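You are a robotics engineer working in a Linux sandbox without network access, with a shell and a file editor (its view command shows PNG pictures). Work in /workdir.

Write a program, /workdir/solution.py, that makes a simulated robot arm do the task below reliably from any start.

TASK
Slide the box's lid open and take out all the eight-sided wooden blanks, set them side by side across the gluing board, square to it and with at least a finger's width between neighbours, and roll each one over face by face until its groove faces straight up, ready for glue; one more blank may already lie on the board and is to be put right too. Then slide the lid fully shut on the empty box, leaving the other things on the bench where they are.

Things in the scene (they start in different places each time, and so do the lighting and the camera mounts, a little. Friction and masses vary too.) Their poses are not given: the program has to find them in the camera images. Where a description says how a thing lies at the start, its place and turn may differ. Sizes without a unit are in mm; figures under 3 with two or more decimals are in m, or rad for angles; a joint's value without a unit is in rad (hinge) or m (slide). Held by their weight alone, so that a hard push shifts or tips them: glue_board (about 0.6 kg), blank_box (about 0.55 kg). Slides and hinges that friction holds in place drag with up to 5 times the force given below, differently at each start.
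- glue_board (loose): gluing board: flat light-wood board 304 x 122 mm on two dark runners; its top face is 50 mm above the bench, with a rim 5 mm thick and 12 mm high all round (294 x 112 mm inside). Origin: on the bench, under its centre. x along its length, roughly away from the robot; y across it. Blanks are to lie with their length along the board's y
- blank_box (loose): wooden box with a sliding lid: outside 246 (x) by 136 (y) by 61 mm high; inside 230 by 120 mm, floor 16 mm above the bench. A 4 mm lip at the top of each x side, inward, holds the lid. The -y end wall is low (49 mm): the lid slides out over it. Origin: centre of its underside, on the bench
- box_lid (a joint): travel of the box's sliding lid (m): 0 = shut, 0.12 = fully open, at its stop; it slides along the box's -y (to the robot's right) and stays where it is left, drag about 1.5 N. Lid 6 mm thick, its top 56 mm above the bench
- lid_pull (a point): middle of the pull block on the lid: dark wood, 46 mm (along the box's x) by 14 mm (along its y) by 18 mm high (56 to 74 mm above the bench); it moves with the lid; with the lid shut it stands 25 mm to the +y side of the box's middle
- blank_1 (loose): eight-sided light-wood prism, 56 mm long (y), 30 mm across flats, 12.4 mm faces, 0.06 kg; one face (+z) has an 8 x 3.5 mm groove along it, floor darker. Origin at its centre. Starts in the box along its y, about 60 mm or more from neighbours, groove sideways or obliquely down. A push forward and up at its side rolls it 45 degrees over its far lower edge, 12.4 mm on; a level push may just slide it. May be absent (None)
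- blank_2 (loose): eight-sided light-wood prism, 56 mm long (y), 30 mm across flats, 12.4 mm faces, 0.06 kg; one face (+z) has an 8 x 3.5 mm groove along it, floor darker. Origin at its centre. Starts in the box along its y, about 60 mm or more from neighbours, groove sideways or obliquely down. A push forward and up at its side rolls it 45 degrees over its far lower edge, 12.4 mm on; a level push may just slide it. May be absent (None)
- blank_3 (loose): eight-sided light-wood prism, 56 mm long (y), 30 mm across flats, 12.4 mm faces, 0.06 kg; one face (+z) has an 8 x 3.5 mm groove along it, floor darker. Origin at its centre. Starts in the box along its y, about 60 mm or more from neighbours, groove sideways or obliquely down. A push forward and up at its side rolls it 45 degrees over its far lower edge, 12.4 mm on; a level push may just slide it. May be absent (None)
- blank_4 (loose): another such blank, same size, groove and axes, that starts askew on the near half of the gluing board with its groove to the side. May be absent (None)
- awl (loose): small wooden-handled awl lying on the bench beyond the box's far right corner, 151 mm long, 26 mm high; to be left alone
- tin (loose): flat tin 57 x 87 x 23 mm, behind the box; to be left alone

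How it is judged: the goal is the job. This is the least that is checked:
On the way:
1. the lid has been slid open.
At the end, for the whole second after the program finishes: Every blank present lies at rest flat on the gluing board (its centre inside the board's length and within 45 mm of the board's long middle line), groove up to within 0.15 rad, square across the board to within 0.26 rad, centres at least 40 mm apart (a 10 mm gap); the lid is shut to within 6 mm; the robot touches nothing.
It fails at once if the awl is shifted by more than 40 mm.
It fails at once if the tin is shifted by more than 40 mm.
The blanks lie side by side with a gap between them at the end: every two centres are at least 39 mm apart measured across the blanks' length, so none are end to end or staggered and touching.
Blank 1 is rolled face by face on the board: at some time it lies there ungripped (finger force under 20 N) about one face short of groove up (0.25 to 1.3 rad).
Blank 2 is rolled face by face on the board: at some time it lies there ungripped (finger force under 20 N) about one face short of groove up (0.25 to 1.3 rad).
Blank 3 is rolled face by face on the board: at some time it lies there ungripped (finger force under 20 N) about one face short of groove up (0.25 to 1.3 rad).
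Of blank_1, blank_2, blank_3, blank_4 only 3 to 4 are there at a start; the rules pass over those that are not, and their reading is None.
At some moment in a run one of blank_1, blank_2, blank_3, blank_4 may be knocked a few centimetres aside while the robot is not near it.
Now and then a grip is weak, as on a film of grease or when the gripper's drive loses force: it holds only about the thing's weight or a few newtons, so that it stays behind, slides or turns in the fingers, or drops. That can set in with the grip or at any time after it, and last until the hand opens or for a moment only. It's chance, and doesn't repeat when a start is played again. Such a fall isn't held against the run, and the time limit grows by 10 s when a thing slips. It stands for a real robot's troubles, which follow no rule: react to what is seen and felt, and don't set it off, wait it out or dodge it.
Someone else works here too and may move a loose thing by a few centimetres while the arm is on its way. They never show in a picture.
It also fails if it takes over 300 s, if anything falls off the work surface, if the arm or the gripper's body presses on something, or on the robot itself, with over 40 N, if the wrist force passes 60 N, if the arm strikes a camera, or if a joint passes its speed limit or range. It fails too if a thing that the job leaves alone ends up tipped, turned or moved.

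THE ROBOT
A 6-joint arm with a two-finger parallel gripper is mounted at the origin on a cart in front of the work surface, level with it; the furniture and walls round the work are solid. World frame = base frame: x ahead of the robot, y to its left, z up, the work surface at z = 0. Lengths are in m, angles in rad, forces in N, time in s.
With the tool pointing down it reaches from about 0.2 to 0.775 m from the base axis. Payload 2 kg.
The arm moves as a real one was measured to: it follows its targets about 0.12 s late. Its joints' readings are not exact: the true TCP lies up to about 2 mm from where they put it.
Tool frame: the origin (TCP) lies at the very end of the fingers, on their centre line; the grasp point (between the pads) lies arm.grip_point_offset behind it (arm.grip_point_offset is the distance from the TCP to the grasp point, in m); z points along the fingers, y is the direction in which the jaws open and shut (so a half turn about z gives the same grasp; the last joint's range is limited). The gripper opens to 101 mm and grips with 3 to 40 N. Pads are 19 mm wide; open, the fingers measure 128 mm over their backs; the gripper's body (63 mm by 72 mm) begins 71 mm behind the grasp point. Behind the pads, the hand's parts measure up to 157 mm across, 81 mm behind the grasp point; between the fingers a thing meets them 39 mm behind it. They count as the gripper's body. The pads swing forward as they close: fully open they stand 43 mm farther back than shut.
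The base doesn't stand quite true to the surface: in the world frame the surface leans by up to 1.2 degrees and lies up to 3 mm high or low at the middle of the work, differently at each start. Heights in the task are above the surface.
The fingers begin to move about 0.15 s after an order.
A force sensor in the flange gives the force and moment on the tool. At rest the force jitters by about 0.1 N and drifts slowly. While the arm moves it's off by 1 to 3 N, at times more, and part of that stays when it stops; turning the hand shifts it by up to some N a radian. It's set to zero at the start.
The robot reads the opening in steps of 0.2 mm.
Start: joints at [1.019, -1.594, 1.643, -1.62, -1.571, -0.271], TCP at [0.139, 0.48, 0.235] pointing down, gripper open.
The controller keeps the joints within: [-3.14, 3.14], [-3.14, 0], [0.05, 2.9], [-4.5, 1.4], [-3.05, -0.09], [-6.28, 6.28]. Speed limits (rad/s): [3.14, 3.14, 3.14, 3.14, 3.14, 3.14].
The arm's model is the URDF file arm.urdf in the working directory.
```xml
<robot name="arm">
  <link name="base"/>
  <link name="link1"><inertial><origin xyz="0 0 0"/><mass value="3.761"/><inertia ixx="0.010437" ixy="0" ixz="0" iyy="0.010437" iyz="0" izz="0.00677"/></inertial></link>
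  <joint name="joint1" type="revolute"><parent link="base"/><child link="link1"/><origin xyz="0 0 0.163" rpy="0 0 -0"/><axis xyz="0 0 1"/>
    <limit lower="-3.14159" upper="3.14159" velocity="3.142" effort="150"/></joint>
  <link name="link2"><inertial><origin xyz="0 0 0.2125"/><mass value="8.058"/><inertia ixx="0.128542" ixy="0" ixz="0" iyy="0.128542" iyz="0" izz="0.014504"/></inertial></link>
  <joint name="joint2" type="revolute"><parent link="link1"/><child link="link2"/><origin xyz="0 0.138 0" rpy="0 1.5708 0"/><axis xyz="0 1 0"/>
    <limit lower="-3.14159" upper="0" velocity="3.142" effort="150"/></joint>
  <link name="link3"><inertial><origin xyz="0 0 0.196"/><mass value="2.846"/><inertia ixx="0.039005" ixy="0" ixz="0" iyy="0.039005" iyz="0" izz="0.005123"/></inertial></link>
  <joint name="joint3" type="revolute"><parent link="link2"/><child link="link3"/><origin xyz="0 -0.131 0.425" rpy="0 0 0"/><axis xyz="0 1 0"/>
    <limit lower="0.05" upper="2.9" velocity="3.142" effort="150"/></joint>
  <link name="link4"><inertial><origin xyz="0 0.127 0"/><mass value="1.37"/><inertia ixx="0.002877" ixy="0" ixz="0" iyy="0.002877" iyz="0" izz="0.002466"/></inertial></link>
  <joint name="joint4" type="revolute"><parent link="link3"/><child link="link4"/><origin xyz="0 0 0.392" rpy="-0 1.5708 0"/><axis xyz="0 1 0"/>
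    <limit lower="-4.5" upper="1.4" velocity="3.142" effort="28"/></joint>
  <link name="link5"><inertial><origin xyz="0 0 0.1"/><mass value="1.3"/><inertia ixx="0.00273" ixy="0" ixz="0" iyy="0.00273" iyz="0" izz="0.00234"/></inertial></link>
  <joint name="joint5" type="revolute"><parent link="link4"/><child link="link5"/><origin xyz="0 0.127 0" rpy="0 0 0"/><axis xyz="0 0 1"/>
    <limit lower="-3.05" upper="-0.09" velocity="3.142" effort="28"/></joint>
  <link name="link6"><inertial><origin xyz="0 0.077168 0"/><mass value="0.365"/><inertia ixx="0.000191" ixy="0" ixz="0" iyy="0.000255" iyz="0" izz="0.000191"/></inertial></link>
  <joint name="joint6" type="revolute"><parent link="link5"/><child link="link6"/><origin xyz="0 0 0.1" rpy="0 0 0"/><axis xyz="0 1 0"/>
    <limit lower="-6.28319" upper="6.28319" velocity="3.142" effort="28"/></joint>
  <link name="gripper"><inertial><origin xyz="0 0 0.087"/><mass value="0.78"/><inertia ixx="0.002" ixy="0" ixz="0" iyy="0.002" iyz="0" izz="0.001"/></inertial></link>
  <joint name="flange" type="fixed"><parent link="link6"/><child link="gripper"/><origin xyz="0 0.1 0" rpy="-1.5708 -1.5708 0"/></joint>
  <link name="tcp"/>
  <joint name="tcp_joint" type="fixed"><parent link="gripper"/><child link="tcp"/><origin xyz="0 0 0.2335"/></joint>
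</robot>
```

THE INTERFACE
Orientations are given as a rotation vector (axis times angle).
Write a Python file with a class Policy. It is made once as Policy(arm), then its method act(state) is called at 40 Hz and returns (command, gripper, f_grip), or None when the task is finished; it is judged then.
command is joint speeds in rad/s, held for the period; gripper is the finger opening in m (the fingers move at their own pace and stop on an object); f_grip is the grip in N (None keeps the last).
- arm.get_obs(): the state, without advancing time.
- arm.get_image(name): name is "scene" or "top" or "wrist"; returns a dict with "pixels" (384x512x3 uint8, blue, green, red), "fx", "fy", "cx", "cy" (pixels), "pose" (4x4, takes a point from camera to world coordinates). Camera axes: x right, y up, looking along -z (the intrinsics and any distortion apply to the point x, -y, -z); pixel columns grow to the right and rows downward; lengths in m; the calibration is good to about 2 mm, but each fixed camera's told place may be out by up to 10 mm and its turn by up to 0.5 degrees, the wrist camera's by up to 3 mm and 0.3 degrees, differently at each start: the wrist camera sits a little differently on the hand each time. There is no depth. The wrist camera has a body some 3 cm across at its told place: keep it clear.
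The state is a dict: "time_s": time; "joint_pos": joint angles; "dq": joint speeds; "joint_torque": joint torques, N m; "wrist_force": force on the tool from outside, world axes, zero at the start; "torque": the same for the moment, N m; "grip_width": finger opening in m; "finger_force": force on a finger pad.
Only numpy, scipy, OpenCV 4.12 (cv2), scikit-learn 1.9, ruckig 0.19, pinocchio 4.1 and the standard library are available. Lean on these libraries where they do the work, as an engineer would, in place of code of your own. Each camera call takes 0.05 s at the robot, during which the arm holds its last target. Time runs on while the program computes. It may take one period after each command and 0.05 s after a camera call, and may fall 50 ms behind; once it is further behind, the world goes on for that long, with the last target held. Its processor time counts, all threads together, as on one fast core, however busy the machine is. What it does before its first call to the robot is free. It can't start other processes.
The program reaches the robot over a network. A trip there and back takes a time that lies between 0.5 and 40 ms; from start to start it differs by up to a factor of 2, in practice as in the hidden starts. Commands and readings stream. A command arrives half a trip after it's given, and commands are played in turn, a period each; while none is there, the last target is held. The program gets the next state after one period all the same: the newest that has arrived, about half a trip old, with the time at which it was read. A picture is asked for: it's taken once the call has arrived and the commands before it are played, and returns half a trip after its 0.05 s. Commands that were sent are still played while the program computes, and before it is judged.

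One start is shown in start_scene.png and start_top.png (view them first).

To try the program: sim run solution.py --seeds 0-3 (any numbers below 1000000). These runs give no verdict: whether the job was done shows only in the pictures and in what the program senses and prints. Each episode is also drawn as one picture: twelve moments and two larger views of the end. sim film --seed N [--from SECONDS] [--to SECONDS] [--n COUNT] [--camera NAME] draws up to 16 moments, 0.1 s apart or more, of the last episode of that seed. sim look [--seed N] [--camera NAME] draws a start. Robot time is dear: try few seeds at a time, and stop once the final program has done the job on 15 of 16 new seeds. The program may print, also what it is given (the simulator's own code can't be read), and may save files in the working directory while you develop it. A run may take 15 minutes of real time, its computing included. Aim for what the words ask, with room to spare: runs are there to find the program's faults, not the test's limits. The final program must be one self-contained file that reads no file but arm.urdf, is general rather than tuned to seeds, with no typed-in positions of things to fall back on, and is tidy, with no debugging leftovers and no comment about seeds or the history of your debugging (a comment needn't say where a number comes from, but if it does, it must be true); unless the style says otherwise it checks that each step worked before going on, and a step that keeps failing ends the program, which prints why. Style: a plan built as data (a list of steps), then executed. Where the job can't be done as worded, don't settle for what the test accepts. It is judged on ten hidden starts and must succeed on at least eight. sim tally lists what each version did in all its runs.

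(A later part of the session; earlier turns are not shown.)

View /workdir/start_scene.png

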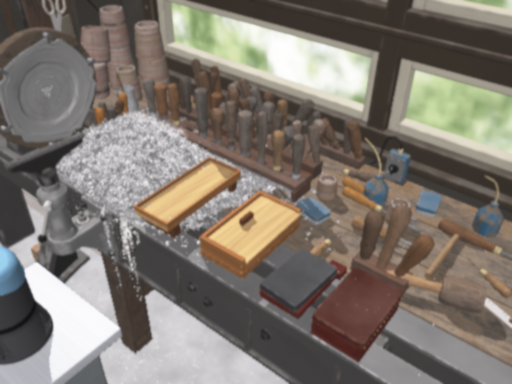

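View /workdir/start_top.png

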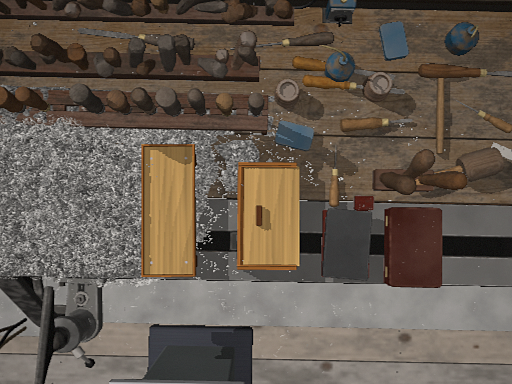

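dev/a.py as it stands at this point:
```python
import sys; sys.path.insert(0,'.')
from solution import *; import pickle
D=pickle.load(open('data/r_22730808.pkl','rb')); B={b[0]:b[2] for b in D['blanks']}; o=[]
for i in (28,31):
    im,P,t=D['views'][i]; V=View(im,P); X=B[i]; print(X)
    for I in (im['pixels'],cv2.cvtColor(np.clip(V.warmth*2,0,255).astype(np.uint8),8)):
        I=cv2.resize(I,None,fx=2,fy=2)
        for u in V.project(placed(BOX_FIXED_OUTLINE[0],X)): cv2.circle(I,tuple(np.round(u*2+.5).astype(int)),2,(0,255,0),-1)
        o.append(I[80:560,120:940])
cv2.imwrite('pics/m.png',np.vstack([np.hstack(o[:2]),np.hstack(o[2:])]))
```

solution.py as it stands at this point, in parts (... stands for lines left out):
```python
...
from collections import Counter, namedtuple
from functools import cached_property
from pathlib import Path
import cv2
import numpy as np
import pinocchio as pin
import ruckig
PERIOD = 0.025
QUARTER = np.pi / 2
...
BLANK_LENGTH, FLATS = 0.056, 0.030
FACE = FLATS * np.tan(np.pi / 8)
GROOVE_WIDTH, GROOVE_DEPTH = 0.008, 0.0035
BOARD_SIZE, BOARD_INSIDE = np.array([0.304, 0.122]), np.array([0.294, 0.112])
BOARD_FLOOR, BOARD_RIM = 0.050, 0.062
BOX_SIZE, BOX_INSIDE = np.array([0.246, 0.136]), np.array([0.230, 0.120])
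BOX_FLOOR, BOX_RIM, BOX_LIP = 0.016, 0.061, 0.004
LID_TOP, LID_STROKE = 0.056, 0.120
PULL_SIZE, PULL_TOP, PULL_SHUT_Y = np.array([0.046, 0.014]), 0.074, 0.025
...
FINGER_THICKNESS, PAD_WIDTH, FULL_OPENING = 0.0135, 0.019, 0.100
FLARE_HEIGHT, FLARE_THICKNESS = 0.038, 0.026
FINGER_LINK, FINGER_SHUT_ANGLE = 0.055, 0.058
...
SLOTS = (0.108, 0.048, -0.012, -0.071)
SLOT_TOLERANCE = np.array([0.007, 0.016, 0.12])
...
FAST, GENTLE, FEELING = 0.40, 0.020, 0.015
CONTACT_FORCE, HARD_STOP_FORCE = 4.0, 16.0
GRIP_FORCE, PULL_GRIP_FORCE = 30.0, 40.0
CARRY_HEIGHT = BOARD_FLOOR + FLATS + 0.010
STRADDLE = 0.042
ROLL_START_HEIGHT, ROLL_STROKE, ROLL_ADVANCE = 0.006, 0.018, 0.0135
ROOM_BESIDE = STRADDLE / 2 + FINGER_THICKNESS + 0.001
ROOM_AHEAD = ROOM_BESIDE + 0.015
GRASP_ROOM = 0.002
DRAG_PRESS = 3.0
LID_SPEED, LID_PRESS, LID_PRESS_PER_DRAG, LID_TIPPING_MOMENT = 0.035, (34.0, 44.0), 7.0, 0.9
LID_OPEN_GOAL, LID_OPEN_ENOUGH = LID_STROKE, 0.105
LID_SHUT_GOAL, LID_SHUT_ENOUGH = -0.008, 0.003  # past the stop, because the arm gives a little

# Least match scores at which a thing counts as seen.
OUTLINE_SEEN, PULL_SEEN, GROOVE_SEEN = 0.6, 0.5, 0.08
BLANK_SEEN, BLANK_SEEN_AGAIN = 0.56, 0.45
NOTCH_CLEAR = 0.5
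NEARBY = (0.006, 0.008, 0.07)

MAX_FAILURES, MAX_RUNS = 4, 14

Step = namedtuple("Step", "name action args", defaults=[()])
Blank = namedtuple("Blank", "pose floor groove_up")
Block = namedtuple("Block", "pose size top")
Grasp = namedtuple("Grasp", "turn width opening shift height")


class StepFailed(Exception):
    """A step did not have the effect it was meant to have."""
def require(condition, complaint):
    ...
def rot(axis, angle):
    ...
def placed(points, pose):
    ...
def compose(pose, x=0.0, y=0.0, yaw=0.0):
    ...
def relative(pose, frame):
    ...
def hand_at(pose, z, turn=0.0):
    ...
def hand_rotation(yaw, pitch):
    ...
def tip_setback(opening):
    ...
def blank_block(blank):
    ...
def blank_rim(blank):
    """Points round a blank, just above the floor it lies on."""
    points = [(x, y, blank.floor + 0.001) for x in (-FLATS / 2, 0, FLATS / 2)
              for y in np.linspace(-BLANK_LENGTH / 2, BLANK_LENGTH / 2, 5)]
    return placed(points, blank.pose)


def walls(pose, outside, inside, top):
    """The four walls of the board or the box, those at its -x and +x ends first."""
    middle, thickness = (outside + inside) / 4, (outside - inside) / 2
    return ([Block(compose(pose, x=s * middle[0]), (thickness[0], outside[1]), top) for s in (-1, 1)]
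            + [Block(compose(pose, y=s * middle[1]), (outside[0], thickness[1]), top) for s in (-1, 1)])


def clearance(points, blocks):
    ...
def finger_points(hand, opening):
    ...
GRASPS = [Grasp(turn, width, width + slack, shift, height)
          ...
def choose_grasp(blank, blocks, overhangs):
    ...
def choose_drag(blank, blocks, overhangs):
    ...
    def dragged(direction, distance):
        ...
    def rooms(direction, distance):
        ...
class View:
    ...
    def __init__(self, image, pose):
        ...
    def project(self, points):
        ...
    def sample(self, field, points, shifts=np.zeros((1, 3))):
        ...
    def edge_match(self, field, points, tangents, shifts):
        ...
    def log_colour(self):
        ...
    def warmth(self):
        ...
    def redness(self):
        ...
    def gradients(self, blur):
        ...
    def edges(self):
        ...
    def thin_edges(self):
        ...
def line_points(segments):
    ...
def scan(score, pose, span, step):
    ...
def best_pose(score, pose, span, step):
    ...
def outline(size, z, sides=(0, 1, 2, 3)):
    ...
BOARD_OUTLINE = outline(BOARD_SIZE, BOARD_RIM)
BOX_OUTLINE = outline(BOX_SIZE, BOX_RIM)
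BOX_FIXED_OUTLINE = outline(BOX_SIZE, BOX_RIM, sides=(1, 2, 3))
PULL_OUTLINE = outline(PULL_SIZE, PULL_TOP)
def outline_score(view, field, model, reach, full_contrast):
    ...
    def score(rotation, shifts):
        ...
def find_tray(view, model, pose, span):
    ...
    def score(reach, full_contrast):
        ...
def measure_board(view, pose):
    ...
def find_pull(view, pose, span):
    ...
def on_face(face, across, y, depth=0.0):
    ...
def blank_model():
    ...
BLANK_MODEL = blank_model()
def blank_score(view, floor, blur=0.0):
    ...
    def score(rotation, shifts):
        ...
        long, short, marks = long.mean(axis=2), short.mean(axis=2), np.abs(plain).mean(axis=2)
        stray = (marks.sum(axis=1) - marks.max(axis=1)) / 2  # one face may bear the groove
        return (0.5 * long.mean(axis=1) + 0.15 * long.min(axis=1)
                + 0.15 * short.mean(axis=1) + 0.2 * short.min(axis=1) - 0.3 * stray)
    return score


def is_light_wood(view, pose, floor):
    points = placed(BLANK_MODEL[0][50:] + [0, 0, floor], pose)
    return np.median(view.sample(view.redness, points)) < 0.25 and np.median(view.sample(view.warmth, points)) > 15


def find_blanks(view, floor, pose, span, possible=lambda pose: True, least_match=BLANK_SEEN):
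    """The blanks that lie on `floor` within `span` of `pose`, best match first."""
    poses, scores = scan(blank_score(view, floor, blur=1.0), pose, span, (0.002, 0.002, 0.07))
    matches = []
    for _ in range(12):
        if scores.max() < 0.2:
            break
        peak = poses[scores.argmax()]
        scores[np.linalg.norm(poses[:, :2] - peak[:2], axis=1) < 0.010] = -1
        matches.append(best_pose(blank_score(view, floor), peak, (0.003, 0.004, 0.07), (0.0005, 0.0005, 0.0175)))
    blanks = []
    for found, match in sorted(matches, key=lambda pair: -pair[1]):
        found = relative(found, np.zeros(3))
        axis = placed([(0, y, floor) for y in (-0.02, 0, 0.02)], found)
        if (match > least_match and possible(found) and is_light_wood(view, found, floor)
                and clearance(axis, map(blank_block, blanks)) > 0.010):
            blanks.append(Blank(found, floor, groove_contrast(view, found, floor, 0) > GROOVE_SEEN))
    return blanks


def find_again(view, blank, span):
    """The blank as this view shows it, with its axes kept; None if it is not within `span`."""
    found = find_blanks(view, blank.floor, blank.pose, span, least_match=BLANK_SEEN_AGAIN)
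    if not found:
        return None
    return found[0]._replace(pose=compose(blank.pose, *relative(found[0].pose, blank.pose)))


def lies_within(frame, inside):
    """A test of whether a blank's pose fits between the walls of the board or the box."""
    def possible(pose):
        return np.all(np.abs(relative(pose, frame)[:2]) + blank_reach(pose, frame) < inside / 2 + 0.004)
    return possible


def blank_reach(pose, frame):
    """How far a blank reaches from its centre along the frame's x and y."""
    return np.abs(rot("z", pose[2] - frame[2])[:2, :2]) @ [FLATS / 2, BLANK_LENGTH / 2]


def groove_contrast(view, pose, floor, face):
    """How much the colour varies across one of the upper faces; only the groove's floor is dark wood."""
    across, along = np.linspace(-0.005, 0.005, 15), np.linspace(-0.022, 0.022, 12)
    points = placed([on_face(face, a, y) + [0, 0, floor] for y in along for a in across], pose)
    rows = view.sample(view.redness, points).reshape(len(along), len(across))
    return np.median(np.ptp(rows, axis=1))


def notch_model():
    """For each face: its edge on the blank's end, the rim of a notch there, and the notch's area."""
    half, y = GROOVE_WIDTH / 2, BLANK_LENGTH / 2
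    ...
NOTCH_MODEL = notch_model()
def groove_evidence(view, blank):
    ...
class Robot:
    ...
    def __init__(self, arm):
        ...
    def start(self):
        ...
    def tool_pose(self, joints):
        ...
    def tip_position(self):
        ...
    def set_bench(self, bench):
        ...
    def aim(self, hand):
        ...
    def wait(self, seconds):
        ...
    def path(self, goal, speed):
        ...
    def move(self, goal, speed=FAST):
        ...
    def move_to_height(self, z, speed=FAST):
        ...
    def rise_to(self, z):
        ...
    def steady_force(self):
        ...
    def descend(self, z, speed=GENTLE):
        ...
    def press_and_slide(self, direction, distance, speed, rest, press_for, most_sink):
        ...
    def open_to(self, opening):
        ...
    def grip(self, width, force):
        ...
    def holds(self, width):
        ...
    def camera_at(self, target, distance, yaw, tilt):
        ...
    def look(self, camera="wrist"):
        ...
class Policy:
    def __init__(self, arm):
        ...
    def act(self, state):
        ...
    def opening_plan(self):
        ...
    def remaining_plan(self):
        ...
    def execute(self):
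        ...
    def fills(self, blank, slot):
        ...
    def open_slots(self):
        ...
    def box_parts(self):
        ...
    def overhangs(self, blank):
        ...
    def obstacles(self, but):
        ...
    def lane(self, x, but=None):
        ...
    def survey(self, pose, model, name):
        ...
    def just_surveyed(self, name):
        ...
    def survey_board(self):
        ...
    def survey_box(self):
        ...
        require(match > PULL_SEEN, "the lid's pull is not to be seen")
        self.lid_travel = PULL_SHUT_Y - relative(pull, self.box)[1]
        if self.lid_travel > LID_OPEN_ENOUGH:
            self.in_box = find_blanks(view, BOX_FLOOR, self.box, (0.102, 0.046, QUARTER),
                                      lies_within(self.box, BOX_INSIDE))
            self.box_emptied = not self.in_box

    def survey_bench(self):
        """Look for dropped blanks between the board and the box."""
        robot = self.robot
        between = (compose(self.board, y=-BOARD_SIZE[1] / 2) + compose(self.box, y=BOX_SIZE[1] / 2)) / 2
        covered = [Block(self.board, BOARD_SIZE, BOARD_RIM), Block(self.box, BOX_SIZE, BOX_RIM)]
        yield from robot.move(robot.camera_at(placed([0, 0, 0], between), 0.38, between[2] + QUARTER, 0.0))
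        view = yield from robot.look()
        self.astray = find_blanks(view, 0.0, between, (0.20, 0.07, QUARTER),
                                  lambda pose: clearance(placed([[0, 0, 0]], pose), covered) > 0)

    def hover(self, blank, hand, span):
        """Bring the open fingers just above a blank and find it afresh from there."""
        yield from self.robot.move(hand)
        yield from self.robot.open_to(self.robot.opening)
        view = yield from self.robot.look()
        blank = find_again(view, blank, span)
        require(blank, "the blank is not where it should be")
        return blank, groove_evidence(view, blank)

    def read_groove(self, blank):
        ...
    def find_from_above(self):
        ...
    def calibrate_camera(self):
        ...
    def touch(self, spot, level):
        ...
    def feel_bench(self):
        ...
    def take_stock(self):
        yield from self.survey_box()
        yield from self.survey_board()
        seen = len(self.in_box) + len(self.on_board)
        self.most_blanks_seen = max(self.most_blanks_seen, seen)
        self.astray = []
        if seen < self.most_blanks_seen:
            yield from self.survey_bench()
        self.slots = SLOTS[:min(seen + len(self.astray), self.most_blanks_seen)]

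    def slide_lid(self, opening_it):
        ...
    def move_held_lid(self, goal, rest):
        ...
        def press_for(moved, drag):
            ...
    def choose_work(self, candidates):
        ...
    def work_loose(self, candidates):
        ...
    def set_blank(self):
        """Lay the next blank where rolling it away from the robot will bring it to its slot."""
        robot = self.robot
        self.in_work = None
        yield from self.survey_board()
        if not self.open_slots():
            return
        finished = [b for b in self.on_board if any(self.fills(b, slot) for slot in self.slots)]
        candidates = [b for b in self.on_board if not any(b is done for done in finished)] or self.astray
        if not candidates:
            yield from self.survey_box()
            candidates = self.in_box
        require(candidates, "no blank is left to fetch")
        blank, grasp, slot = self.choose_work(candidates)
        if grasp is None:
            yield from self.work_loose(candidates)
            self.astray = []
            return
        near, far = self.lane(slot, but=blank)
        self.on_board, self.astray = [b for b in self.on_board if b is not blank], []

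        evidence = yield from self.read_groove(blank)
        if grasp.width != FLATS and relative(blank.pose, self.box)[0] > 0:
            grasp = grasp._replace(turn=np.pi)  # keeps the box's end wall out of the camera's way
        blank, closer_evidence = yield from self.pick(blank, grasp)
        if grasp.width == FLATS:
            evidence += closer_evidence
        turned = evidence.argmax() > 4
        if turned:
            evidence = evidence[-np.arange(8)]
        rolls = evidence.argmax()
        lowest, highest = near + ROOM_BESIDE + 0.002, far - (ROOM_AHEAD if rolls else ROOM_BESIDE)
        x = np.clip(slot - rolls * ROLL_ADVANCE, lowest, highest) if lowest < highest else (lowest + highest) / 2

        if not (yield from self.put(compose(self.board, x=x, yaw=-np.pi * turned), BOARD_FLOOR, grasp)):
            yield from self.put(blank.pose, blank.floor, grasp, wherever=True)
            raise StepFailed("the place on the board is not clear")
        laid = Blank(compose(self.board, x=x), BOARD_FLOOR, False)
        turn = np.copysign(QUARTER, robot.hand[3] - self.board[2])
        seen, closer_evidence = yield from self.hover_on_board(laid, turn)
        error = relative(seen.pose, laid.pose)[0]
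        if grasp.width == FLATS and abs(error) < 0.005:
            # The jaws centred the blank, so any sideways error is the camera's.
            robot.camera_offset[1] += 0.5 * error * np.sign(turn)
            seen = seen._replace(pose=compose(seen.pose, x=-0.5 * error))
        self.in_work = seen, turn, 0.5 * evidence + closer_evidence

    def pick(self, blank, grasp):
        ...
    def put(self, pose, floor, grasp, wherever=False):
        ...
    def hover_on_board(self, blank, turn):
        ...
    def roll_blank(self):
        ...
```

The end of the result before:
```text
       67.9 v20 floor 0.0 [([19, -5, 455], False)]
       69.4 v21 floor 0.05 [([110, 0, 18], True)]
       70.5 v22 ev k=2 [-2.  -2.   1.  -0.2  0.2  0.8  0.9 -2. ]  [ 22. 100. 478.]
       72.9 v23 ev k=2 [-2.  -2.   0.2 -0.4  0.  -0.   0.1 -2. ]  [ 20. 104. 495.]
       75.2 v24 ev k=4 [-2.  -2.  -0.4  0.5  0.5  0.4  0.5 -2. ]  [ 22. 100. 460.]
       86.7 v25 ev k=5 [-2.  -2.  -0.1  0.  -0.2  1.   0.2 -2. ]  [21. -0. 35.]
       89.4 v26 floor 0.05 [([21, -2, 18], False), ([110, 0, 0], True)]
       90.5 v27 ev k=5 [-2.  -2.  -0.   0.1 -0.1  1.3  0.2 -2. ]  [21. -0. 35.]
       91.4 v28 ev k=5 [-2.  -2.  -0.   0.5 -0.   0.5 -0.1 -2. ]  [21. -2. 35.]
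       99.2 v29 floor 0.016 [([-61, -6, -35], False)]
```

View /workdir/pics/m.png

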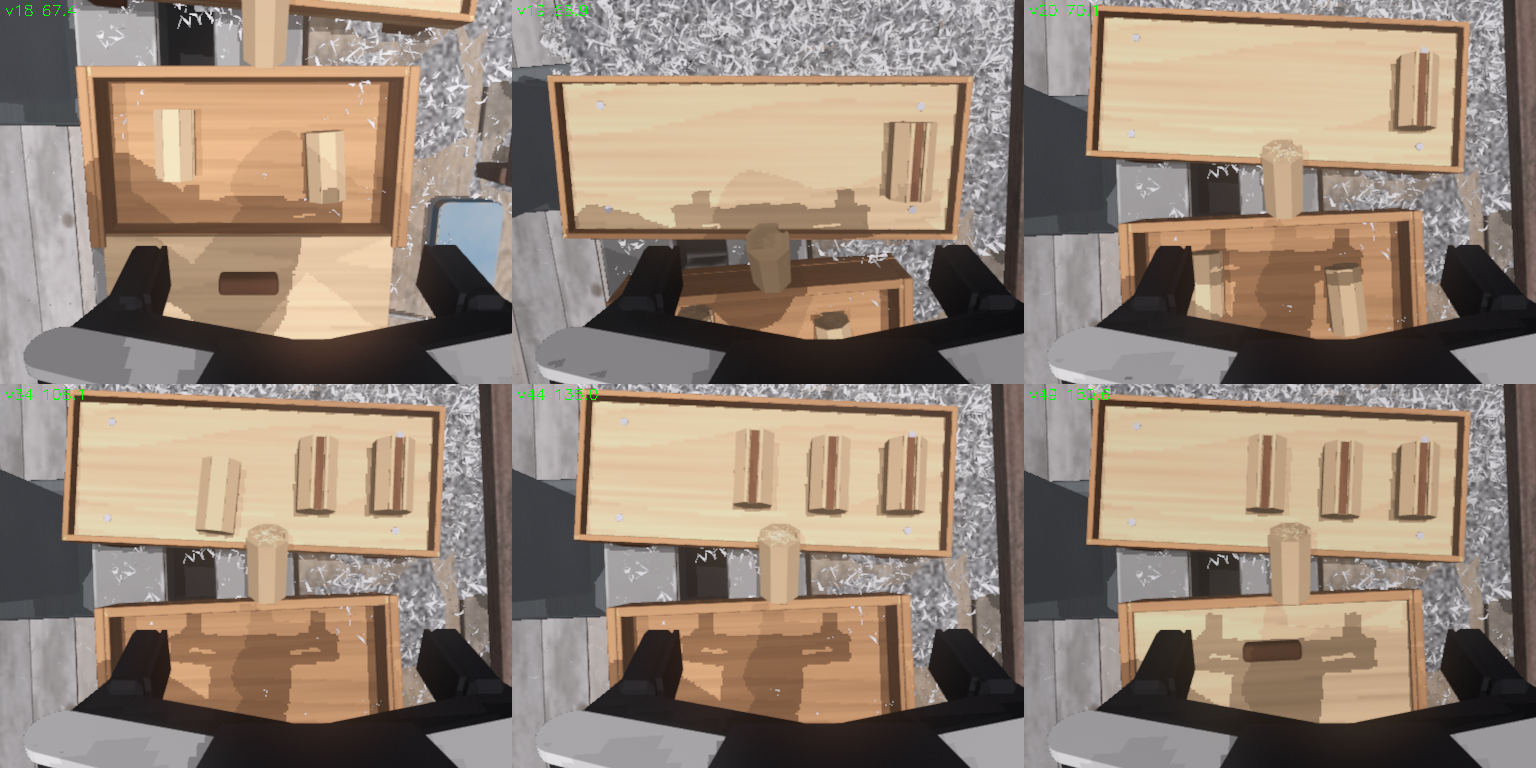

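```bash
cd /workdir; cat > dev/a.py <<'E'
import sys; sys.path.insert(0,'.')
from solution import *; import pickle,time
np.set_printoptions(precision=3,suppress=True)
for f,ids in (('23352147',(20,34,49)),('23352029',(20,))):
  D=pickle.load(open(f'data/r_{f}.pkl','rb')); B={b[0]:b[2] for b in D['blanks']}
  for i in ids:
    V=View(*D['views'][i][:2]); print(i)
    for fl in (0,.015,.03,.045,.06):
        t=time.time(); r=find_blanks(V,fl,B[i],(.2,.05,QUARTER),least_match=.35)
        print(fl,[(relative(b.pose,B[i]),round(float(blank_score(V,fl)(rot('z',b.pose[2]),np.array([[*b.pose[:2],0]]))[0]),2)) for b in r],round(time.time()-t,2))
E
python3 dev/a.py
```

```text
20
0 [(array([0.009, 0.003, 0.035]), 0.5), (array([-0.104,  0.039,  1.522]), 0.38)] 1.23
0.015 [(array([0.01 , 0.001, 0.053]), 0.51)] 1.2
0.03 [(array([0.009, 0.005, 0.053]), 0.55)] 1.17
0.045 [(array([0.008, 0.008, 0.053]), 0.57), (array([-0.044,  0.044,  1.522]), 0.36)] 1.17
0.06 [(array([0.008, 0.007, 0.035]), 0.55)] 1.18
34
0 [(array([0.016, 0.004, 0.035]), 0.48), (array([-0.075,  0.05 ,  1.54 ]), 0.41)] 1.21
0.015 [(array([ 0.016,  0.003, -0.07 ]), 0.48), (array([-0.073,  0.047,  1.522]), 0.38)] 1.03
0.03 [(array([ 0.015,  0.001, -0.052]), 0.56), (array([-0.071,  0.046, -1.567]), 0.37)] 1.07
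0.045 [(array([ 0.014,  0.006, -0.017]), 0.58), (array([-0.068,  0.045,  1.522]), 0.35)] 1.07
0.06 [(array([ 0.014,  0.009, -0.035]), 0.6)] 1.1
49
0 [(array([ 0.016,  0.002, -0.035]), 0.44), (array([ 0.09, -0.05,  1.47]), 0.43)] 1.15
0.015 [(array([ 0.015,  0.003, -0.017]), 0.48), (array([ 0.087, -0.036, -1.532]), 0.41)] 1.23
0.03 [(array([0.015, 0.003, 0.018]), 0.61), (array([ 0.085, -0.035, -1.558]), 0.38), (array([-0.032,  0.042,  1.47 ]), 0.36)] 1.28
0.045 [(array([0.014, 0.004, 0.035]), 0.57), (array([-0.03,  0.04,  1.47]), 0.36), (array([ 0.04 , -0.037, -1.453]), 0.36), (array([-0.079, -0.035,  1.532]), 0.35)] 1.31
0.06 [(array([0.013, 0.009, 0.   ]), 0.61)] 1.12
20
0 [(array([ 0.019, -0.005,  0.455]), 0.85)] 0.81
0.015 [(array([ 0.017, -0.003,  0.473]), 0.64)] 0.76
0.03 [(array([ 0.018, -0.006,  0.403]), 0.53)] 0.75
0.045 [(array([ 0.019, -0.006,  0.385]), 0.42)] 0.69
0.06 [] 0.68
```

```bash
cd /workdir; python3 - <<'E'
s=open('solution.py').read()
def rep(a,b):
    global s
    assert s.count(a)==1,(a,s.count(a)); s=s.replace(a,b)
def between(a,b,new):
    global s
    i=s.index(a); j=s.index(b,i); s=s[:i]+new+s[j:]
rep('Blank = namedtuple("Blank", "pose floor groove_up")','Blank = namedtuple("Blank", "pose floor groove_up match", defaults=[False, 0.0])')
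rep("0) > GROOVE_SEEN))","0) > GROOVE_SEEN, match))")
rep("Blank(compose(self.board, x=x), BOARD_FLOOR, False)","Blank(compose(self.board, x=x), BOARD_FLOOR)")
rep("BLANK_SEEN, BLANK_SEEN_AGAIN = 0.56, 0.45","BLANK_SEEN, BLANK_SEEN_AGAIN, BLANK_SEEN_ASTRAY = 0.56, 0.45, 0.50")
between("    def survey_bench","    def hover(",'''    def survey_gap(self):
        """Look for a dropped blank between the board and the box: on the bench, or caught on their rims."""
        robot = self.robot
        between = (compose(self.board, y=-BOARD_SIZE[1] / 2) + compose(self.box, y=BOX_SIZE[1] / 2)) / 2
        yield from robot.move(robot.camera_at(placed([0, 0, 0], between), 0.38, between[2] + QUARTER, 0.0))
        view = yield from robot.look()
        known = [blank_block(blank) for blank in self.on_board + self.in_box]
        trays = [Block(self.board, BOARD_SIZE, BOARD_RIM), Block(self.box, BOX_SIZE, BOX_RIM)]
        found = []
        for floor, taken in ((0.0, trays), (BOARD_FLOOR, known)):
            found += find_blanks(view, floor, between, (0.20, 0.07, QUARTER),
                                 lambda pose: clearance(placed([[0, 0, 0]], pose), taken) > 0.010, BLANK_SEEN_ASTRAY)
        self.astray = sorted(found, key=lambda blank: blank.match)[-1:]

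''')
rep("self.survey_bench()","self.survey_gap()")
rep('''        self.on_board, self.astray = [''','''        was_astray = any(b is blank for b in self.astray)
        self.on_board, self.astray = [''')
rep("yaw=-np.pi * turned), BOARD_FLOOR, grasp)):","yaw=-np.pi * turned), BOARD_FLOOR, grasp, was_astray)):")
open('solution.py','w').write(s)
E
sed -n '/^class Policy/,$p' solution.py
```

```text
class Policy:
    def __init__(self, arm):
        self.robot = Robot(arm)
        self.board = self.box = self.lid_travel = None
        self.on_board, self.in_box, self.astray = [], [], []
        self.box_emptied = False
        self.most_blanks_seen, self.slots = 0, ()
        self.in_work = self.last_survey = None
        self.program = self.execute()

    def act(self, state):
        robot = self.robot
        robot.state = state
        if robot.joints is None:
            robot.start()
        previous = robot.joints
        try:
            next(self.program)
        except StopIteration:
            return None
        return (robot.joints - previous) / PERIOD, robot.opening, robot.grip_force

    # ---- the plan

    def opening_plan(self):
        return [Step("find the board and the box", self.find_from_above),
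                Step("feel the height of the bench", self.feel_bench),
                Step("calibrate the wrist camera", self.calibrate_camera),
                Step("open the lid", self.slide_lid, (True,)),
                Step("take stock", self.take_stock)]

    def remaining_plan(self):
        """The steps that the last stocktaking shows to be left; none when the job is done."""
        if not self.box_emptied and self.lid_travel < LID_OPEN_ENOUGH:
            steps = [Step("open the lid", self.slide_lid, (True,))]
        elif self.open_slots():
            steps = [Step("set a blank on the board", self.set_blank),
                     Step("roll it groove up", self.roll_blank)] * len(self.open_slots())
        elif self.lid_travel > LID_SHUT_ENOUGH:
            steps = [Step("shut the lid", self.slide_lid, (False,))]
        else:
            return []
        return steps + [Step("take stock", self.take_stock)]

    def execute(self):
        plan, runs, failures = self.opening_plan(), Counter(), Counter()
        while plan:
            step = plan.pop(0)
            runs[step.name] += 1
            if runs[step.name] > MAX_RUNS:
                print(f"Giving up: '{step.name}' has run {MAX_RUNS} times and the job is not done.")
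                return
            try:
                yield from step.action(*step.args)
                failures[step.name] = 0
            except StepFailed as failure:
                failures[step.name] += 1
                self.last_survey = None
                print(f"{self.robot.state['time_s']:.0f} s: '{step.name}' failed: {failure}.")
                yield from self.robot.rise_to(CARRY_HEIGHT)
                if failures[step.name] == MAX_FAILURES:
                    print(f"Giving up: '{step.name}' keeps failing.")
                    return
                plan = [Step("take stock", self.take_stock)] if runs["take stock"] else [step] + plan
            plan = plan or self.remaining_plan()
        lost = self.most_blanks_seen - len(self.slots)
        verdict = f"Not done, {lost} blank(s) seen earlier could not be found again" if lost else "Done"
        print(f"{verdict}: {len(self.slots)} blanks lie groove up on the board and the lid is shut.")

    # ---- what is known of the scene

    def fills(self, blank, slot):
        error = relative(blank.pose, compose(self.board, x=slot))
        return blank.groove_up and np.all(np.abs(error) < SLOT_TOLERANCE)

    def open_slots(self):
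        return [slot for slot in self.slots if not any(self.fills(b, slot) for b in self.on_board)]

    def box_parts(self):
        """The lid, the two walls with a lip, and the other two walls."""
        lid = Block(compose(self.box, y=-self.lid_travel), BOX_INSIDE, LID_TOP)
        return [lid] + walls(self.box, BOX_SIZE, BOX_INSIDE - [2 * BOX_LIP, 0], BOX_RIM)

    def overhangs(self, blank):
        return self.box_parts()[:3] if blank.floor < BOARD_FLOOR else []

    def obstacles(self, but):
        others = [blank_block(b) for b in self.on_board + self.in_box + self.astray if b is not but]
        return walls(self.board, BOARD_SIZE, BOARD_INSIDE, BOARD_RIM) + self.box_parts() + others

    def lane(self, x, but=None):
        """The free stretch of the board's length round `x`, as (near end, far end)."""
        near, far = -BOARD_INSIDE[0] / 2, BOARD_INSIDE[0] / 2
        for other in self.on_board:
            centre, reach = relative(other.pose, self.board)[0], blank_reach(other.pose, self.board)[0]
            if other is not but and centre < x:
                near = max(near, centre + reach)
            elif other is not but:
                far = min(far, centre - reach)
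        return near, far

    # ---- looking

    def survey(self, pose, model, name):
        """Look straight into the board or the box, following it if it has moved."""
        robot = self.robot
        yield from robot.rise_to(CARRY_HEIGHT)
        robot.opening = FULL_OPENING
        for _ in range(3):
            target = placed([0, -0.025, BOARD_FLOOR], pose)
            yield from robot.move(robot.camera_at(target, 0.31, pose[2] + QUARTER, 0.2))
            yield from robot.open_to(FULL_OPENING)
            view = yield from robot.look()
            found, match = find_tray(view, model, pose, (0.06, 0.06, 0.28))
            if match > OUTLINE_SEEN and np.linalg.norm(found[:2] - pose[:2]) < 0.02:
                self.last_survey = name, robot.state["time_s"]
                return view, found
            if match > OUTLINE_SEEN / 2:
                pose = found
        raise StepFailed(f"the {name} is not to be seen")

    def just_surveyed(self, name):
        return self.last_survey == (name, self.robot.state["time_s"])

    def survey_board(self):
        if self.just_surveyed("board"):
            return
        view, self.board = yield from self.survey(self.board, BOARD_OUTLINE, "board")
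        self.on_board = find_blanks(view, BOARD_FLOOR, self.board, (0.136, 0.046, QUARTER),
                                    lies_within(self.board, BOARD_SIZE))

    def survey_box(self):
        if self.just_surveyed("box"):
            return
        view, self.box = yield from self.survey(self.box, BOX_FIXED_OUTLINE, "box")
        half_way = compose(self.box, y=PULL_SHUT_Y - LID_STROKE / 2)
        pull, match = find_pull(view, half_way, (0.003, LID_STROKE / 2 + 0.006))
        require(match > PULL_SEEN, "the lid's pull is not to be seen")
        self.lid_travel = PULL_SHUT_Y - relative(pull, self.box)[1]
        if self.lid_travel > LID_OPEN_ENOUGH:
            self.in_box = find_blanks(view, BOX_FLOOR, self.box, (0.102, 0.046, QUARTER),
                                      lies_within(self.box, BOX_INSIDE))
            self.box_emptied = not self.in_box

    def survey_gap(self):
        """Look for a dropped blank between the board and the box: on the bench, or caught on their rims."""
        robot = self.robot
        between = (compose(self.board, y=-BOARD_SIZE[1] / 2) + compose(self.box, y=BOX_SIZE[1] / 2)) / 2
        yield from robot.move(robot.camera_at(placed([0, 0, 0], between), 0.38, between[2] + QUARTER, 0.0))
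        view = yield from robot.look()
        known = [blank_block(blank) for blank in self.on_board + self.in_box]
        trays = [Block(self.board, BOARD_SIZE, BOARD_RIM), Block(self.box, BOX_SIZE, BOX_RIM)]
        found = []
        for floor, taken in ((0.0, trays), (BOARD_FLOOR, known)):
            found += find_blanks(view, floor, between, (0.20, 0.07, QUARTER),
                                 lambda pose: clearance(placed([[0, 0, 0]], pose), taken) > 0.010, BLANK_SEEN_ASTRAY)
        self.astray = sorted(found, key=lambda blank: blank.match)[-1:]

    def hover(self, blank, hand, span):
        """Bring the open fingers just above a blank and find it afresh from there."""
        yield from self.robot.move(hand)
        yield from self.robot.open_to(self.robot.opening)
        view = yield from self.robot.look()
        blank = find_again(view, blank, span)
        require(blank, "the blank is not where it should be")
        return blank, groove_evidence(view, blank)

    def read_groove(self, blank):
        """Look for the groove's notch in one end of a blank, and if in doubt in the other."""
        robot = self.robot
        evidence = np.zeros(8)
        for end in (1, -1):
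            target = placed([0, end * 0.015, max(blank.floor, BOX_FLOOR) + FLATS / 2], blank.pose)
            yield from robot.move(robot.camera_at(target, 0.23, blank.pose[2] + end * QUARTER, 0.5))
            view = yield from robot.look()
            seen = find_again(view, blank, NEARBY)
            if seen:
                evidence += groove_evidence(view, seen)
            runner_up, best = np.sort(evidence)[-2:]
            if best - runner_up > NOTCH_CLEAR:
                break
        return evidence

    # ---- the steps

    def find_from_above(self):
        view = yield from self.robot.look("top")
        line_of_sight = np.linalg.solve(view.matrix, [view.pixels.shape[1] / 2, view.pixels.shape[0] / 2, 1])
        centre = np.r_[(view.origin - line_of_sight * view.origin[2] / line_of_sight[2])[:2], 0.0]
        self.board, board_match = find_tray(view, BOARD_OUTLINE, centre, (0.2, 0.35, 0.5))
        self.box, box_match = find_tray(view, BOX_OUTLINE, centre, (0.2, 0.35, 0.5))
        require(min(board_match, box_match) > OUTLINE_SEEN / 2, "the top camera does not show them")

    def calibrate_camera(self):
        """See the board with the hand turned both ways: the camera's level error turns with the hand."""
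        places = []
        for turn in (-np.pi, 0.0):
            view, board = yield from self.survey(compose(self.board, yaw=turn), BOARD_OUTLINE, "board")
            places.append(measure_board(view, board))
        self.board = board
        error = (places[1] - [1, 1, -1] * places[0]) / 2
        require(np.linalg.norm(error[:2]) < 0.008, "the board moved between the two looks")
        self.robot.camera_offset -= error @ rot("z", self.robot.hand[3])

    def touch(self, spot, level):
        """Feel a level face with the shut fingers; return the world point on the bench below."""
        robot = self.robot
        robot.opening = 0.0
        yield from robot.move(hand_at(spot, CARRY_HEIGHT, QUARTER))
        yield from robot.open_to(0.0)
        contact = yield from robot.descend(level - 0.012, FEELING)
        yield from robot.rise_to(CARRY_HEIGHT)
        require(contact is not None and contact < level + 0.011, "the fingers did not meet the face they expected")
        return robot.bench.act(np.r_[spot[:2], contact - level])

    def feel_bench(self):
        """Fix the bench frame by touching the lid and both ends of the board."""
        yield from self.survey_box()
        points = [(yield from self.touch(compose(self.box, x=0.06, y=-0.02), LID_TOP))]
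        yield from self.survey_board()
        blanks = [blank_block(blank) for blank in self.on_board]
        for end in (-1, 1):
            spots = [compose(self.board, end * x, y) for x in (0.11, 0.08, 0.04, 0.0) for y in (0, 0.028, -0.028)]
            spot = max(spots, key=lambda pose: min(clearance(placed([[0, 0, 0]], pose), blanks), 0.032))
            points.append((yield from self.touch(spot, BOARD_FLOOR)))
        points = np.array(points)
        slope_x, slope_y, height = np.linalg.solve(np.c_[points[:, :2], np.ones(3)], points[:, 2])
        require(np.hypot(slope_x, slope_y) < 0.04, "the heights felt do not fit a nearly level bench")
        self.robot.set_bench(pin.SE3(pin.exp3(np.array([slope_y, -slope_x, 0.0])), np.array([0.0, 0.0, height])))

    def take_stock(self):
        yield from self.survey_box()
        yield from self.survey_board()
        seen = len(self.in_box) + len(self.on_board)
        self.most_blanks_seen = max(self.most_blanks_seen, seen)
        self.astray = []
        if seen < self.most_blanks_seen:
            yield from self.survey_gap()
        self.slots = SLOTS[:min(seen + len(self.astray), self.most_blanks_seen)]

    def slide_lid(self, opening_it):
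        robot = self.robot
        yield from self.survey_box()
        robot.opening = PULL_SIZE[1] + 0.022
        pull = compose(self.box, y=PULL_SHUT_Y - self.lid_travel)
        yield from robot.move(hand_at(pull, PULL_TOP + 0.012))
        yield from robot.open_to(robot.opening)
        view = yield from robot.look()
        require(find_pull(view, pull, (0.008, 0.006))[1] > PULL_SEEN, "the pull is not where it was")
        yield from robot.move_to_height(PULL_TOP)
        require((yield from robot.descend(LID_TOP + 0.002)) is None, "the fingers met something above the lid")
        rest = yield from robot.steady_force()
        if (yield from robot.grip(PULL_SIZE[1], PULL_GRIP_FORCE)):
            yield from self.move_held_lid(LID_OPEN_GOAL if opening_it else LID_SHUT_GOAL, rest)
        yield from robot.open_to(PULL_SIZE[1] + 0.016)
        yield from self.survey_box()
        require(self.lid_travel > LID_OPEN_ENOUGH if opening_it else self.lid_travel < LID_SHUT_ENOUGH,
                f"the lid stands {1000 * self.lid_travel:.0f} mm open")

    def move_held_lid(self, goal, rest):
        """Slide the lid to the travel `goal`, bearing down so that the box does not come along."""
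        robot = self.robot
        sense, height = np.sign(goal - self.lid_travel), robot.hand[2]

        def press_for(moved, drag):
            overhang = self.lid_travel + sense * moved - PULL_SHUT_Y - BOX_SIZE[1] / 2
            return min(np.clip(LID_PRESS_PER_DRAG * drag, *LID_PRESS), LID_TIPPING_MOMENT / max(overhang, 1e-3))

        yield from robot.press_and_slide(-sense * rot("z", self.box[2])[:, 1], abs(goal - self.lid_travel),
                                         LID_SPEED, rest, press_for, most_sink=0.008)
        yield from robot.move_to_height(height - 0.0005, GENTLE)

    def choose_work(self, candidates):
        """The blank to fetch, the grasp for it and its slot: far slots first, where there is room."""
        choices = []
        for blank in candidates:
            grasp = choose_grasp(blank, self.obstacles(but=blank), self.overhangs(blank))
            for slot in self.open_slots():
                near, far = self.lane(slot, but=blank)
                room = min(slot - near - ROOM_BESIDE, far - slot - ROOM_BESIDE, 0.0)
                ease = -GRASPS.index(grasp) if grasp else -len(GRASPS)
                nearness = -np.linalg.norm(blank.pose[:2] - compose(self.board, x=slot)[:2])
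                choices.append(((grasp is not None, room, slot, ease, nearness), blank, grasp, slot))
        return max(choices, key=lambda choice: choice[0])[1:]

    def work_loose(self, candidates):
        """Drag one of these hemmed-in blanks into the open with the shut fingertips on its top."""
        robot = self.robot
        drags = [(choose_drag(blank, self.obstacles(but=blank), self.overhangs(blank)), blank) for blank in candidates]
        drags = [(*drag, blank) for drag, blank in drags if drag]
        require(drags, "a blank is wedged where it can be neither grasped nor dragged free")
        direction, distance, blank = min(drags, key=lambda drag: drag[1])
        top = blank.floor + FLATS
        spots = [compose(blank.pose, x=x) for x in (0.0, 0.003, -0.003, 0.006, -0.006, 0.009, -0.009)]
        spot = max(spots, key=lambda pose: min(
            clearance(finger_points(hand_at(pose, top + 0.002, QUARTER), 0.0), self.obstacles(but=blank)), 0.003))
        robot.opening = 0.0
        yield from robot.move(hand_at(spot, CARRY_HEIGHT + 0.01, QUARTER))
        yield from robot.open_to(0.0)
        yield from robot.move_to_height(max(top + 0.008, PULL_TOP + 0.002))
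        rest = yield from robot.steady_force()
        contact = yield from robot.descend(top - 0.005, FEELING)
        require(contact is not None and abs(contact - top) < 0.005, "the fingertips did not meet the blank's top")
        yield from robot.press_and_slide(direction, distance, GENTLE, rest, lambda *_: DRAG_PRESS, most_sink=0.002)
        yield from robot.rise_to(CARRY_HEIGHT)

    def set_blank(self):
        """Lay the next blank where rolling it away from the robot will bring it to its slot."""
        robot = self.robot
        self.in_work = None
        yield from self.survey_board()
        if not self.open_slots():
            return
        finished = [b for b in self.on_board if any(self.fills(b, slot) for slot in self.slots)]
        candidates = [b for b in self.on_board if not any(b is done for done in finished)] or self.astray
        if not candidates:
            yield from self.survey_box()
            candidates = self.in_box
        require(candidates, "no blank is left to fetch")
        blank, grasp, slot = self.choose_work(candidates)
        if grasp is None:
            yield from self.work_loose(candidates)
            self.astray = []
            return
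        near, far = self.lane(slot, but=blank)
        was_astray = any(b is blank for b in self.astray)
        self.on_board, self.astray = [b for b in self.on_board if b is not blank], []

        evidence = yield from self.read_groove(blank)
        if grasp.width != FLATS and relative(blank.pose, self.box)[0] > 0:
            grasp = grasp._replace(turn=np.pi)  # keeps the box's end wall out of the camera's way
        blank, closer_evidence = yield from self.pick(blank, grasp)
        if grasp.width == FLATS:
            evidence += closer_evidence
        turned = evidence.argmax() > 4
        if turned:
            evidence = evidence[-np.arange(8)]
        rolls = evidence.argmax()
        lowest, highest = near + ROOM_BESIDE + 0.002, far - (ROOM_AHEAD if rolls else ROOM_BESIDE)
        x = np.clip(slot - rolls * ROLL_ADVANCE, lowest, highest) if lowest < highest else (lowest + highest) / 2

        if not (yield from self.put(compose(self.board, x=x, yaw=-np.pi * turned), BOARD_FLOOR, grasp, was_astray)):
            yield from self.put(blank.pose, blank.floor, grasp, wherever=True)
            raise StepFailed("the place on the board is not clear")
        laid = Blank(compose(self.board, x=x), BOARD_FLOOR)
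        turn = np.copysign(QUARTER, robot.hand[3] - self.board[2])
        seen, closer_evidence = yield from self.hover_on_board(laid, turn)
        error = relative(seen.pose, laid.pose)[0]
        if grasp.width == FLATS and abs(error) < 0.005:
            # The jaws centred the blank, so any sideways error is the camera's.
            robot.camera_offset[1] += 0.5 * error * np.sign(turn)
            seen = seen._replace(pose=compose(seen.pose, x=-0.5 * error))
        self.in_work = seen, turn, 0.5 * evidence + closer_evidence

    def pick(self, blank, grasp):
        robot = self.robot
        robot.opening = grasp.opening
        above = max(blank.floor + FLATS, BOX_RIM) + 0.010 - tip_setback(grasp.opening)
        hand = hand_at(compose(blank.pose, y=grasp.shift), max(above, PULL_TOP), grasp.turn)
        blank, evidence = yield from self.hover(blank, hand, NEARBY)
        spot = compose(blank.pose, y=grasp.shift)
        yield from robot.move(hand_at(spot, above, grasp.turn))
        contact = yield from robot.descend(blank.floor + grasp.height - tip_setback(grasp.width))
        require(contact is None, "the fingers met something on the way down")
        if not (yield from robot.grip(grasp.width, GRIP_FORCE)):
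            yield from robot.open_to(grasp.opening)
            raise StepFailed("the blank is not firmly held")
        yield from robot.move_to_height(CARRY_HEIGHT + grasp.height - tip_setback(grasp.width), 0.15)
        require(robot.holds(grasp.width), "the blank slipped from the fingers")
        return blank, evidence

    def put(self, pose, floor, grasp, wherever=False):
        """Carry the held blank to `pose` and let go, if it comes to rest on `floor` (or `wherever`)."""
        robot = self.robot
        above = hand_at(compose(pose, y=grasp.shift), robot.hand[2], grasp.turn)
        # A large turn waits until the blank is over its place, to cross the bench quickly.
        on_the_way = [np.r_[above[:3], robot.hand[3:]]] if abs(above[3] - robot.hand[3]) > QUARTER else []
        for hand in on_the_way + [above]:
            yield from robot.move(hand)
            require(robot.holds(grasp.width), "the blank was dropped on the way")
        resting = floor + grasp.height - tip_setback(grasp.width)
        contact = yield from robot.descend(resting - 0.003)
        if not wherever and contact is not None and contact > resting + 0.008 and robot.holds(grasp.width):
            yield from robot.move(above)
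            return False
        yield from robot.open_to(grasp.opening)
        return True

    def hover_on_board(self, blank, turn):
        robot = self.robot
        height = BOARD_FLOOR + FLATS + 0.006 - tip_setback(STRADDLE)
        yield from robot.rise_to(height)
        robot.opening = STRADDLE
        hand = hand_at(np.r_[blank.pose[:2], self.board[2]], height, turn)
        return (yield from self.hover(blank, hand, (0.016, 0.012, 0.21)))

    def roll_blank(self):
        """Roll the blank last set down, a face at a time, until its groove is up.

        It stops early if the blank must first be turned round or given more room; the
        blank is then fetched again.
        """
        if self.in_work is None:
            return
        robot = self.robot
        blank, turn, evidence = self.in_work
        for _ in range(6):
            x, _, skew = relative(blank.pose, self.board)
            far = self.lane(x)[1]
            cramped = far < BOARD_INSIDE[0] / 2 and far - x < ROOM_AHEAD - 0.004 or x > SLOTS[0]
            if blank.groove_up or evidence.argmax() > 4 or cramped or abs(skew) > 0.2:
                return
            # One pad starts beside the blank and pushes forward and up at 45 degrees.
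            start = compose(np.r_[blank.pose[:2], self.board[2]], x=0.002)
            low = BOARD_FLOOR + ROLL_START_HEIGHT - tip_setback(STRADDLE)
            yield from robot.move(hand_at(start, robot.hand[2] - 0.003, turn))
            require((yield from robot.descend(low)) is None, "the fingers met something beside the blank")
            yield from robot.move(hand_at(compose(start, x=ROLL_STROKE), low + ROLL_STROKE, turn), GENTLE)
            before = blank.pose
            expected = blank._replace(pose=compose(before, x=ROLL_ADVANCE))
            blank, seen = yield from self.hover_on_board(expected, turn)
            faces = round(relative(blank.pose, before)[0] / ROLL_ADVANCE)
            evidence = 0.6 * np.roll(evidence, -faces) + seen
        require(blank.groove_up, "the blank does not roll")
```

```bash
cd /workdir; cat > dev/a.py <<'E'
import sys; sys.path.insert(0,'.')
from solution import *; import pickle,glob
for f in sorted(glob.glob('data/r_*')):
  D=pickle.load(open(f,'rb')); d=[];sc=[];fl=[]
  for i,floor,pose,span,res in D['blanks']:
    if floor!=.016 or span[0]<.05: continue
    V=View(*D['views'][i][:2])
    g=placed([(x,y,floor) for x in np.linspace(-.1,.1,21) for y in np.linspace(-.045,.045,7)],pose); m=np.median(V.sample(V.redness,g)); fl.append(m)
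    for b in res:
        d.append(m-np.median(V.sample(V.redness,placed(BLANK_MODEL[0][50:]+[0,0,floor],b[0])))); sc.append(blank_score(V,floor)(rot('z',b[0][2]),np.array([[*b[0][:2],0]]))[0])
  print(f,np.round([min(fl),min(d),min(sc)],2))
E
python3 dev/a.py
```

```text
data/r_17918611.pkl [0.26 0.12 0.95]
data/r_18657070.pkl [0.28 0.11 0.75]
data/r_18657075.pkl [0.26 0.09 0.8 ]
data/r_18657095.pkl [0.24 0.09 0.82]
data/r_18657201.pkl [0.23 0.09 0.85]
data/r_20145600.pkl [0.26 0.1  0.81]
data/r_20145601.pkl [0.28 0.1  0.74]
data/r_20145656.pkl [0.26 0.08 0.8 ]
data/r_20145857.pkl [0.28 0.11 0.86]
data/r_20709878.pkl [0.32 0.13 0.76]
data/r_20871102.pkl [0.28 0.09 0.87]
data/r_22014730.pkl [0.28 0.09 0.79]
data/r_22015078.pkl [0.32 0.14 0.75]
data/r_22730588.pkl [0.28 0.11 0.82]
data/r_22730808.pkl [0.24 0.08 0.84]
data/r_23352029.pkl [0.28 0.11 0.81]
data/r_23352147.pkl [0.24 0.09 0.83]
```

```bash
cd /workdir; python3 - <<'E'
s=open('solution.py').read()
def rep(a,b):
    global s
    assert s.count(a)==1,(a,s.count(a)); s=s.replace(a,b)
def between(a,b,new):
    global s
    i=s.index(a); j=s.index(b,i); s=s[:i]+new+s[j:]
between("def is_light_wood","def find_blanks",'''def top_colour(view, field, pose, floor):
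    """The typical value of a colour field on a blank's upper faces."""
    return np.median(view.sample(field, placed(BLANK_MODEL[0][50:] + [0, 0, floor], pose)))


def is_light_wood(view, pose, floor):
    return top_colour(view, view.redness, pose, floor) < 0.25 and top_colour(view, view.warmth, pose, floor) > 15


''')
rep('''def find_again(''','''def find_in_box(view, box):
    """The blanks in the open box. They are paler than its floor, so a partly hidden one will do."""
    floor = placed([(x, y, BOX_FLOOR) for x in np.linspace(-0.1, 0.1, 21) for y in np.linspace(-0.045, 0.045, 7)], box)
    floor_redness = np.median(view.sample(view.redness, floor))

    def possible(pose):
        pale = top_colour(view, view.redness, pose, BOX_FLOOR) < floor_redness - 0.04
        return pale and lies_within(pose, box, BOX_INSIDE)
    return find_blanks(view, BOX_FLOOR, box, (0.102, 0.046, QUARTER), possible, BLANK_SEEN_AGAIN)


def find_on_board(view, board):
    return find_blanks(view, BOARD_FLOOR, board, (0.136, 0.046, QUARTER),
                       lambda pose: lies_within(pose, board, BOARD_SIZE))


def find_again(''')
between("def lies_within(","def blank_reach(",'')
between("def blank_reach(","def groove_contrast(",'')
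rep('''def walls(pose''','''def blank_reach(pose, frame):
    """How far a blank reaches from its centre along the frame's x and y."""
    return np.abs(rot("z", pose[2] - frame[2])[:2, :2]) @ [FLATS / 2, BLANK_LENGTH / 2]


def lies_within(pose, frame, size):
    """Whether a blank at `pose` fits into a rectangle, give or take a little."""
    return np.all(np.abs(relative(pose, frame)[:2]) + blank_reach(pose, frame) < size / 2 + 0.004)


def walls(pose''')
rep('''find_blanks(view, BOARD_FLOOR, self.board, (0.136, 0.046, QUARTER),
                                    lies_within(self.board, BOARD_SIZE))''',"find_on_board(view, self.board)")
rep('''find_blanks(view, BOX_FLOOR, self.box, (0.102, 0.046, QUARTER),
                                      lies_within(self.box, BOX_INSIDE))''',"find_in_box(view, self.box)")
s=s.replace("BLANK_SEEN_AGAIN","BLANK_LIKELY")
rep('''        self.on_board, self.astray = [b for b in self.on_board if b is not blank], []
''','''        self.on_board, self.in_box = ([b for b in place if b is not blank] for place in (self.on_board, self.in_box))
        self.astray = []
''')
open('solution.py','w').write(s)
E
cat > dev/a.py <<'E'
import sys; sys.path.insert(0,'.')
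from solution import *; import pickle,glob
n=0
for f in sorted(glob.glob('data/r_*')):
  D=pickle.load(open(f,'rb'))
  for i,floor,pose,span,res in D['blanks']:
    if floor==0 or span[0]<.05 or span[0]>.15: continue
    r=(find_in_box if floor<.03 else find_on_board)(View(*D['views'][i][:2]),pose); n+=1
    if len(r)!=len(res) or any(b.match<.66 for b in r): print(f,i,floor,len(res),[round(float(b.match),2) for b in r])
print(n)
E
python3 dev/a.py; python3 -m pyflakes solution.py 2>/dev/null; sim run solution.py --seeds 100-107 | tee o1.txt
```

```text
data/r_20145600.pkl 47 0.05 4 [0.79, 0.75, 0.69, 0.64]
data/r_20145600.pkl 51 0.05 4 [0.8, 0.75, 0.68, 0.65]
277
seed 100: ran (156.4 s, 4.88 s of it while the program computed)
  peaks (forces smoothed over 0.04 s; joint_speed as a share of its limit): {'wrist_N': 37.9, 'joint_speed': 0.74}; upsets: ['blank_4 knocked at 8.7 s']
  printed:
    Done: 4 blanks lie groove up on the board and the lid is shut.
seed 101: ran (142.64 s, 5.42 s of it while the program computed)
  peaks (forces smoothed over 0.04 s; joint_speed as a share of its limit): {'wrist_N': 39.04, 'joint_speed': 0.74}; upsets: ['blank_1 knocked at 35.7 s']
  printed:
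    Done: 3 blanks lie groove up on the board and the lid is shut.
seed 102: ran (138.97 s, 4.53 s of it while the program computed)
  peaks (forces smoothed over 0.04 s; joint_speed as a share of its limit): {'wrist_N': 46.47, 'joint_speed': 0.73}; upsets: ['blank_2 knocked at 11.6 s']
  printed:
    Done: 3 blanks lie groove up on the board and the lid is shut.
seed 103: ran (139.58 s, 5.83 s of it while the program computed)
  peaks (forces smoothed over 0.04 s; joint_speed as a share of its limit): {'wrist_N': 46.72, 'joint_speed': 0.75}; upsets: ['blank_3 knocked at 36.4 s']
  printed:
    Done: 3 blanks lie groove up on the board and the lid is shut.
seed 104: ran (155.02 s, 4.08 s of it while the program computed)
  peaks (forces smoothed over 0.04 s; joint_speed as a share of its limit): {'wrist_N': 47.87, 'joint_speed': 0.76}; upsets: ['blank_1 knocked at 36.0 s']
  printed:
    Done: 4 blanks lie groove up on the board and the lid is shut.
seed 105: ran (145.7 s, 5.07 s of it while the program computed)
  peaks (forces smoothed over 0.04 s; joint_speed as a share of its limit): {'wrist_N': 36.63, 'joint_speed': 0.72}; upsets: ['blank_2 knocked at 35.0 s']
  printed:
    Done: 3 blanks lie groove up on the board and the lid is shut.
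seed 106: ran (156.85 s, 4.26 s of it while the program computed)
  peaks (forces smoothed over 0.04 s; joint_speed as a share of its limit): {'wrist_N': 38.8, 'joint_speed': 0.73}; upsets: ['blank_2 knocked at 48.1 s']
  printed:
    Done: 4 blanks lie groove up on the board and the lid is shut.
seed 107: ran (144.82 s, 4.94 s of it while the program computed)
  peaks (forces smoothed over 0.04 s; joint_speed as a share of its limit): {'wrist_N': 37.9, 'joint_speed': 0.73}; upsets: ['blank_2 knocked at 63.1 s']
  printed:
    Done: 3 blanks lie groove up on the board and the lid is shut.
seed 100 drawn, picture: /workdir/pics/film_33_100.png
seed 101 drawn, picture: /workdir/pics/film_33_101.png
seed 102 drawn, picture: /workdir/pics/film_33_102.png
seed 103 drawn, picture: /workdir/pics/film_33_103.png
seed 104 drawn, picture: /workdir/pics/film_33_104.png
seed 105 drawn, picture: /workdir/pics/film_33_105.png
seed 106 drawn, picture: /workdir/pics/film_33_106.png
seed 107 drawn, picture: /workdir/pics/film_33_107.png
8 run
```

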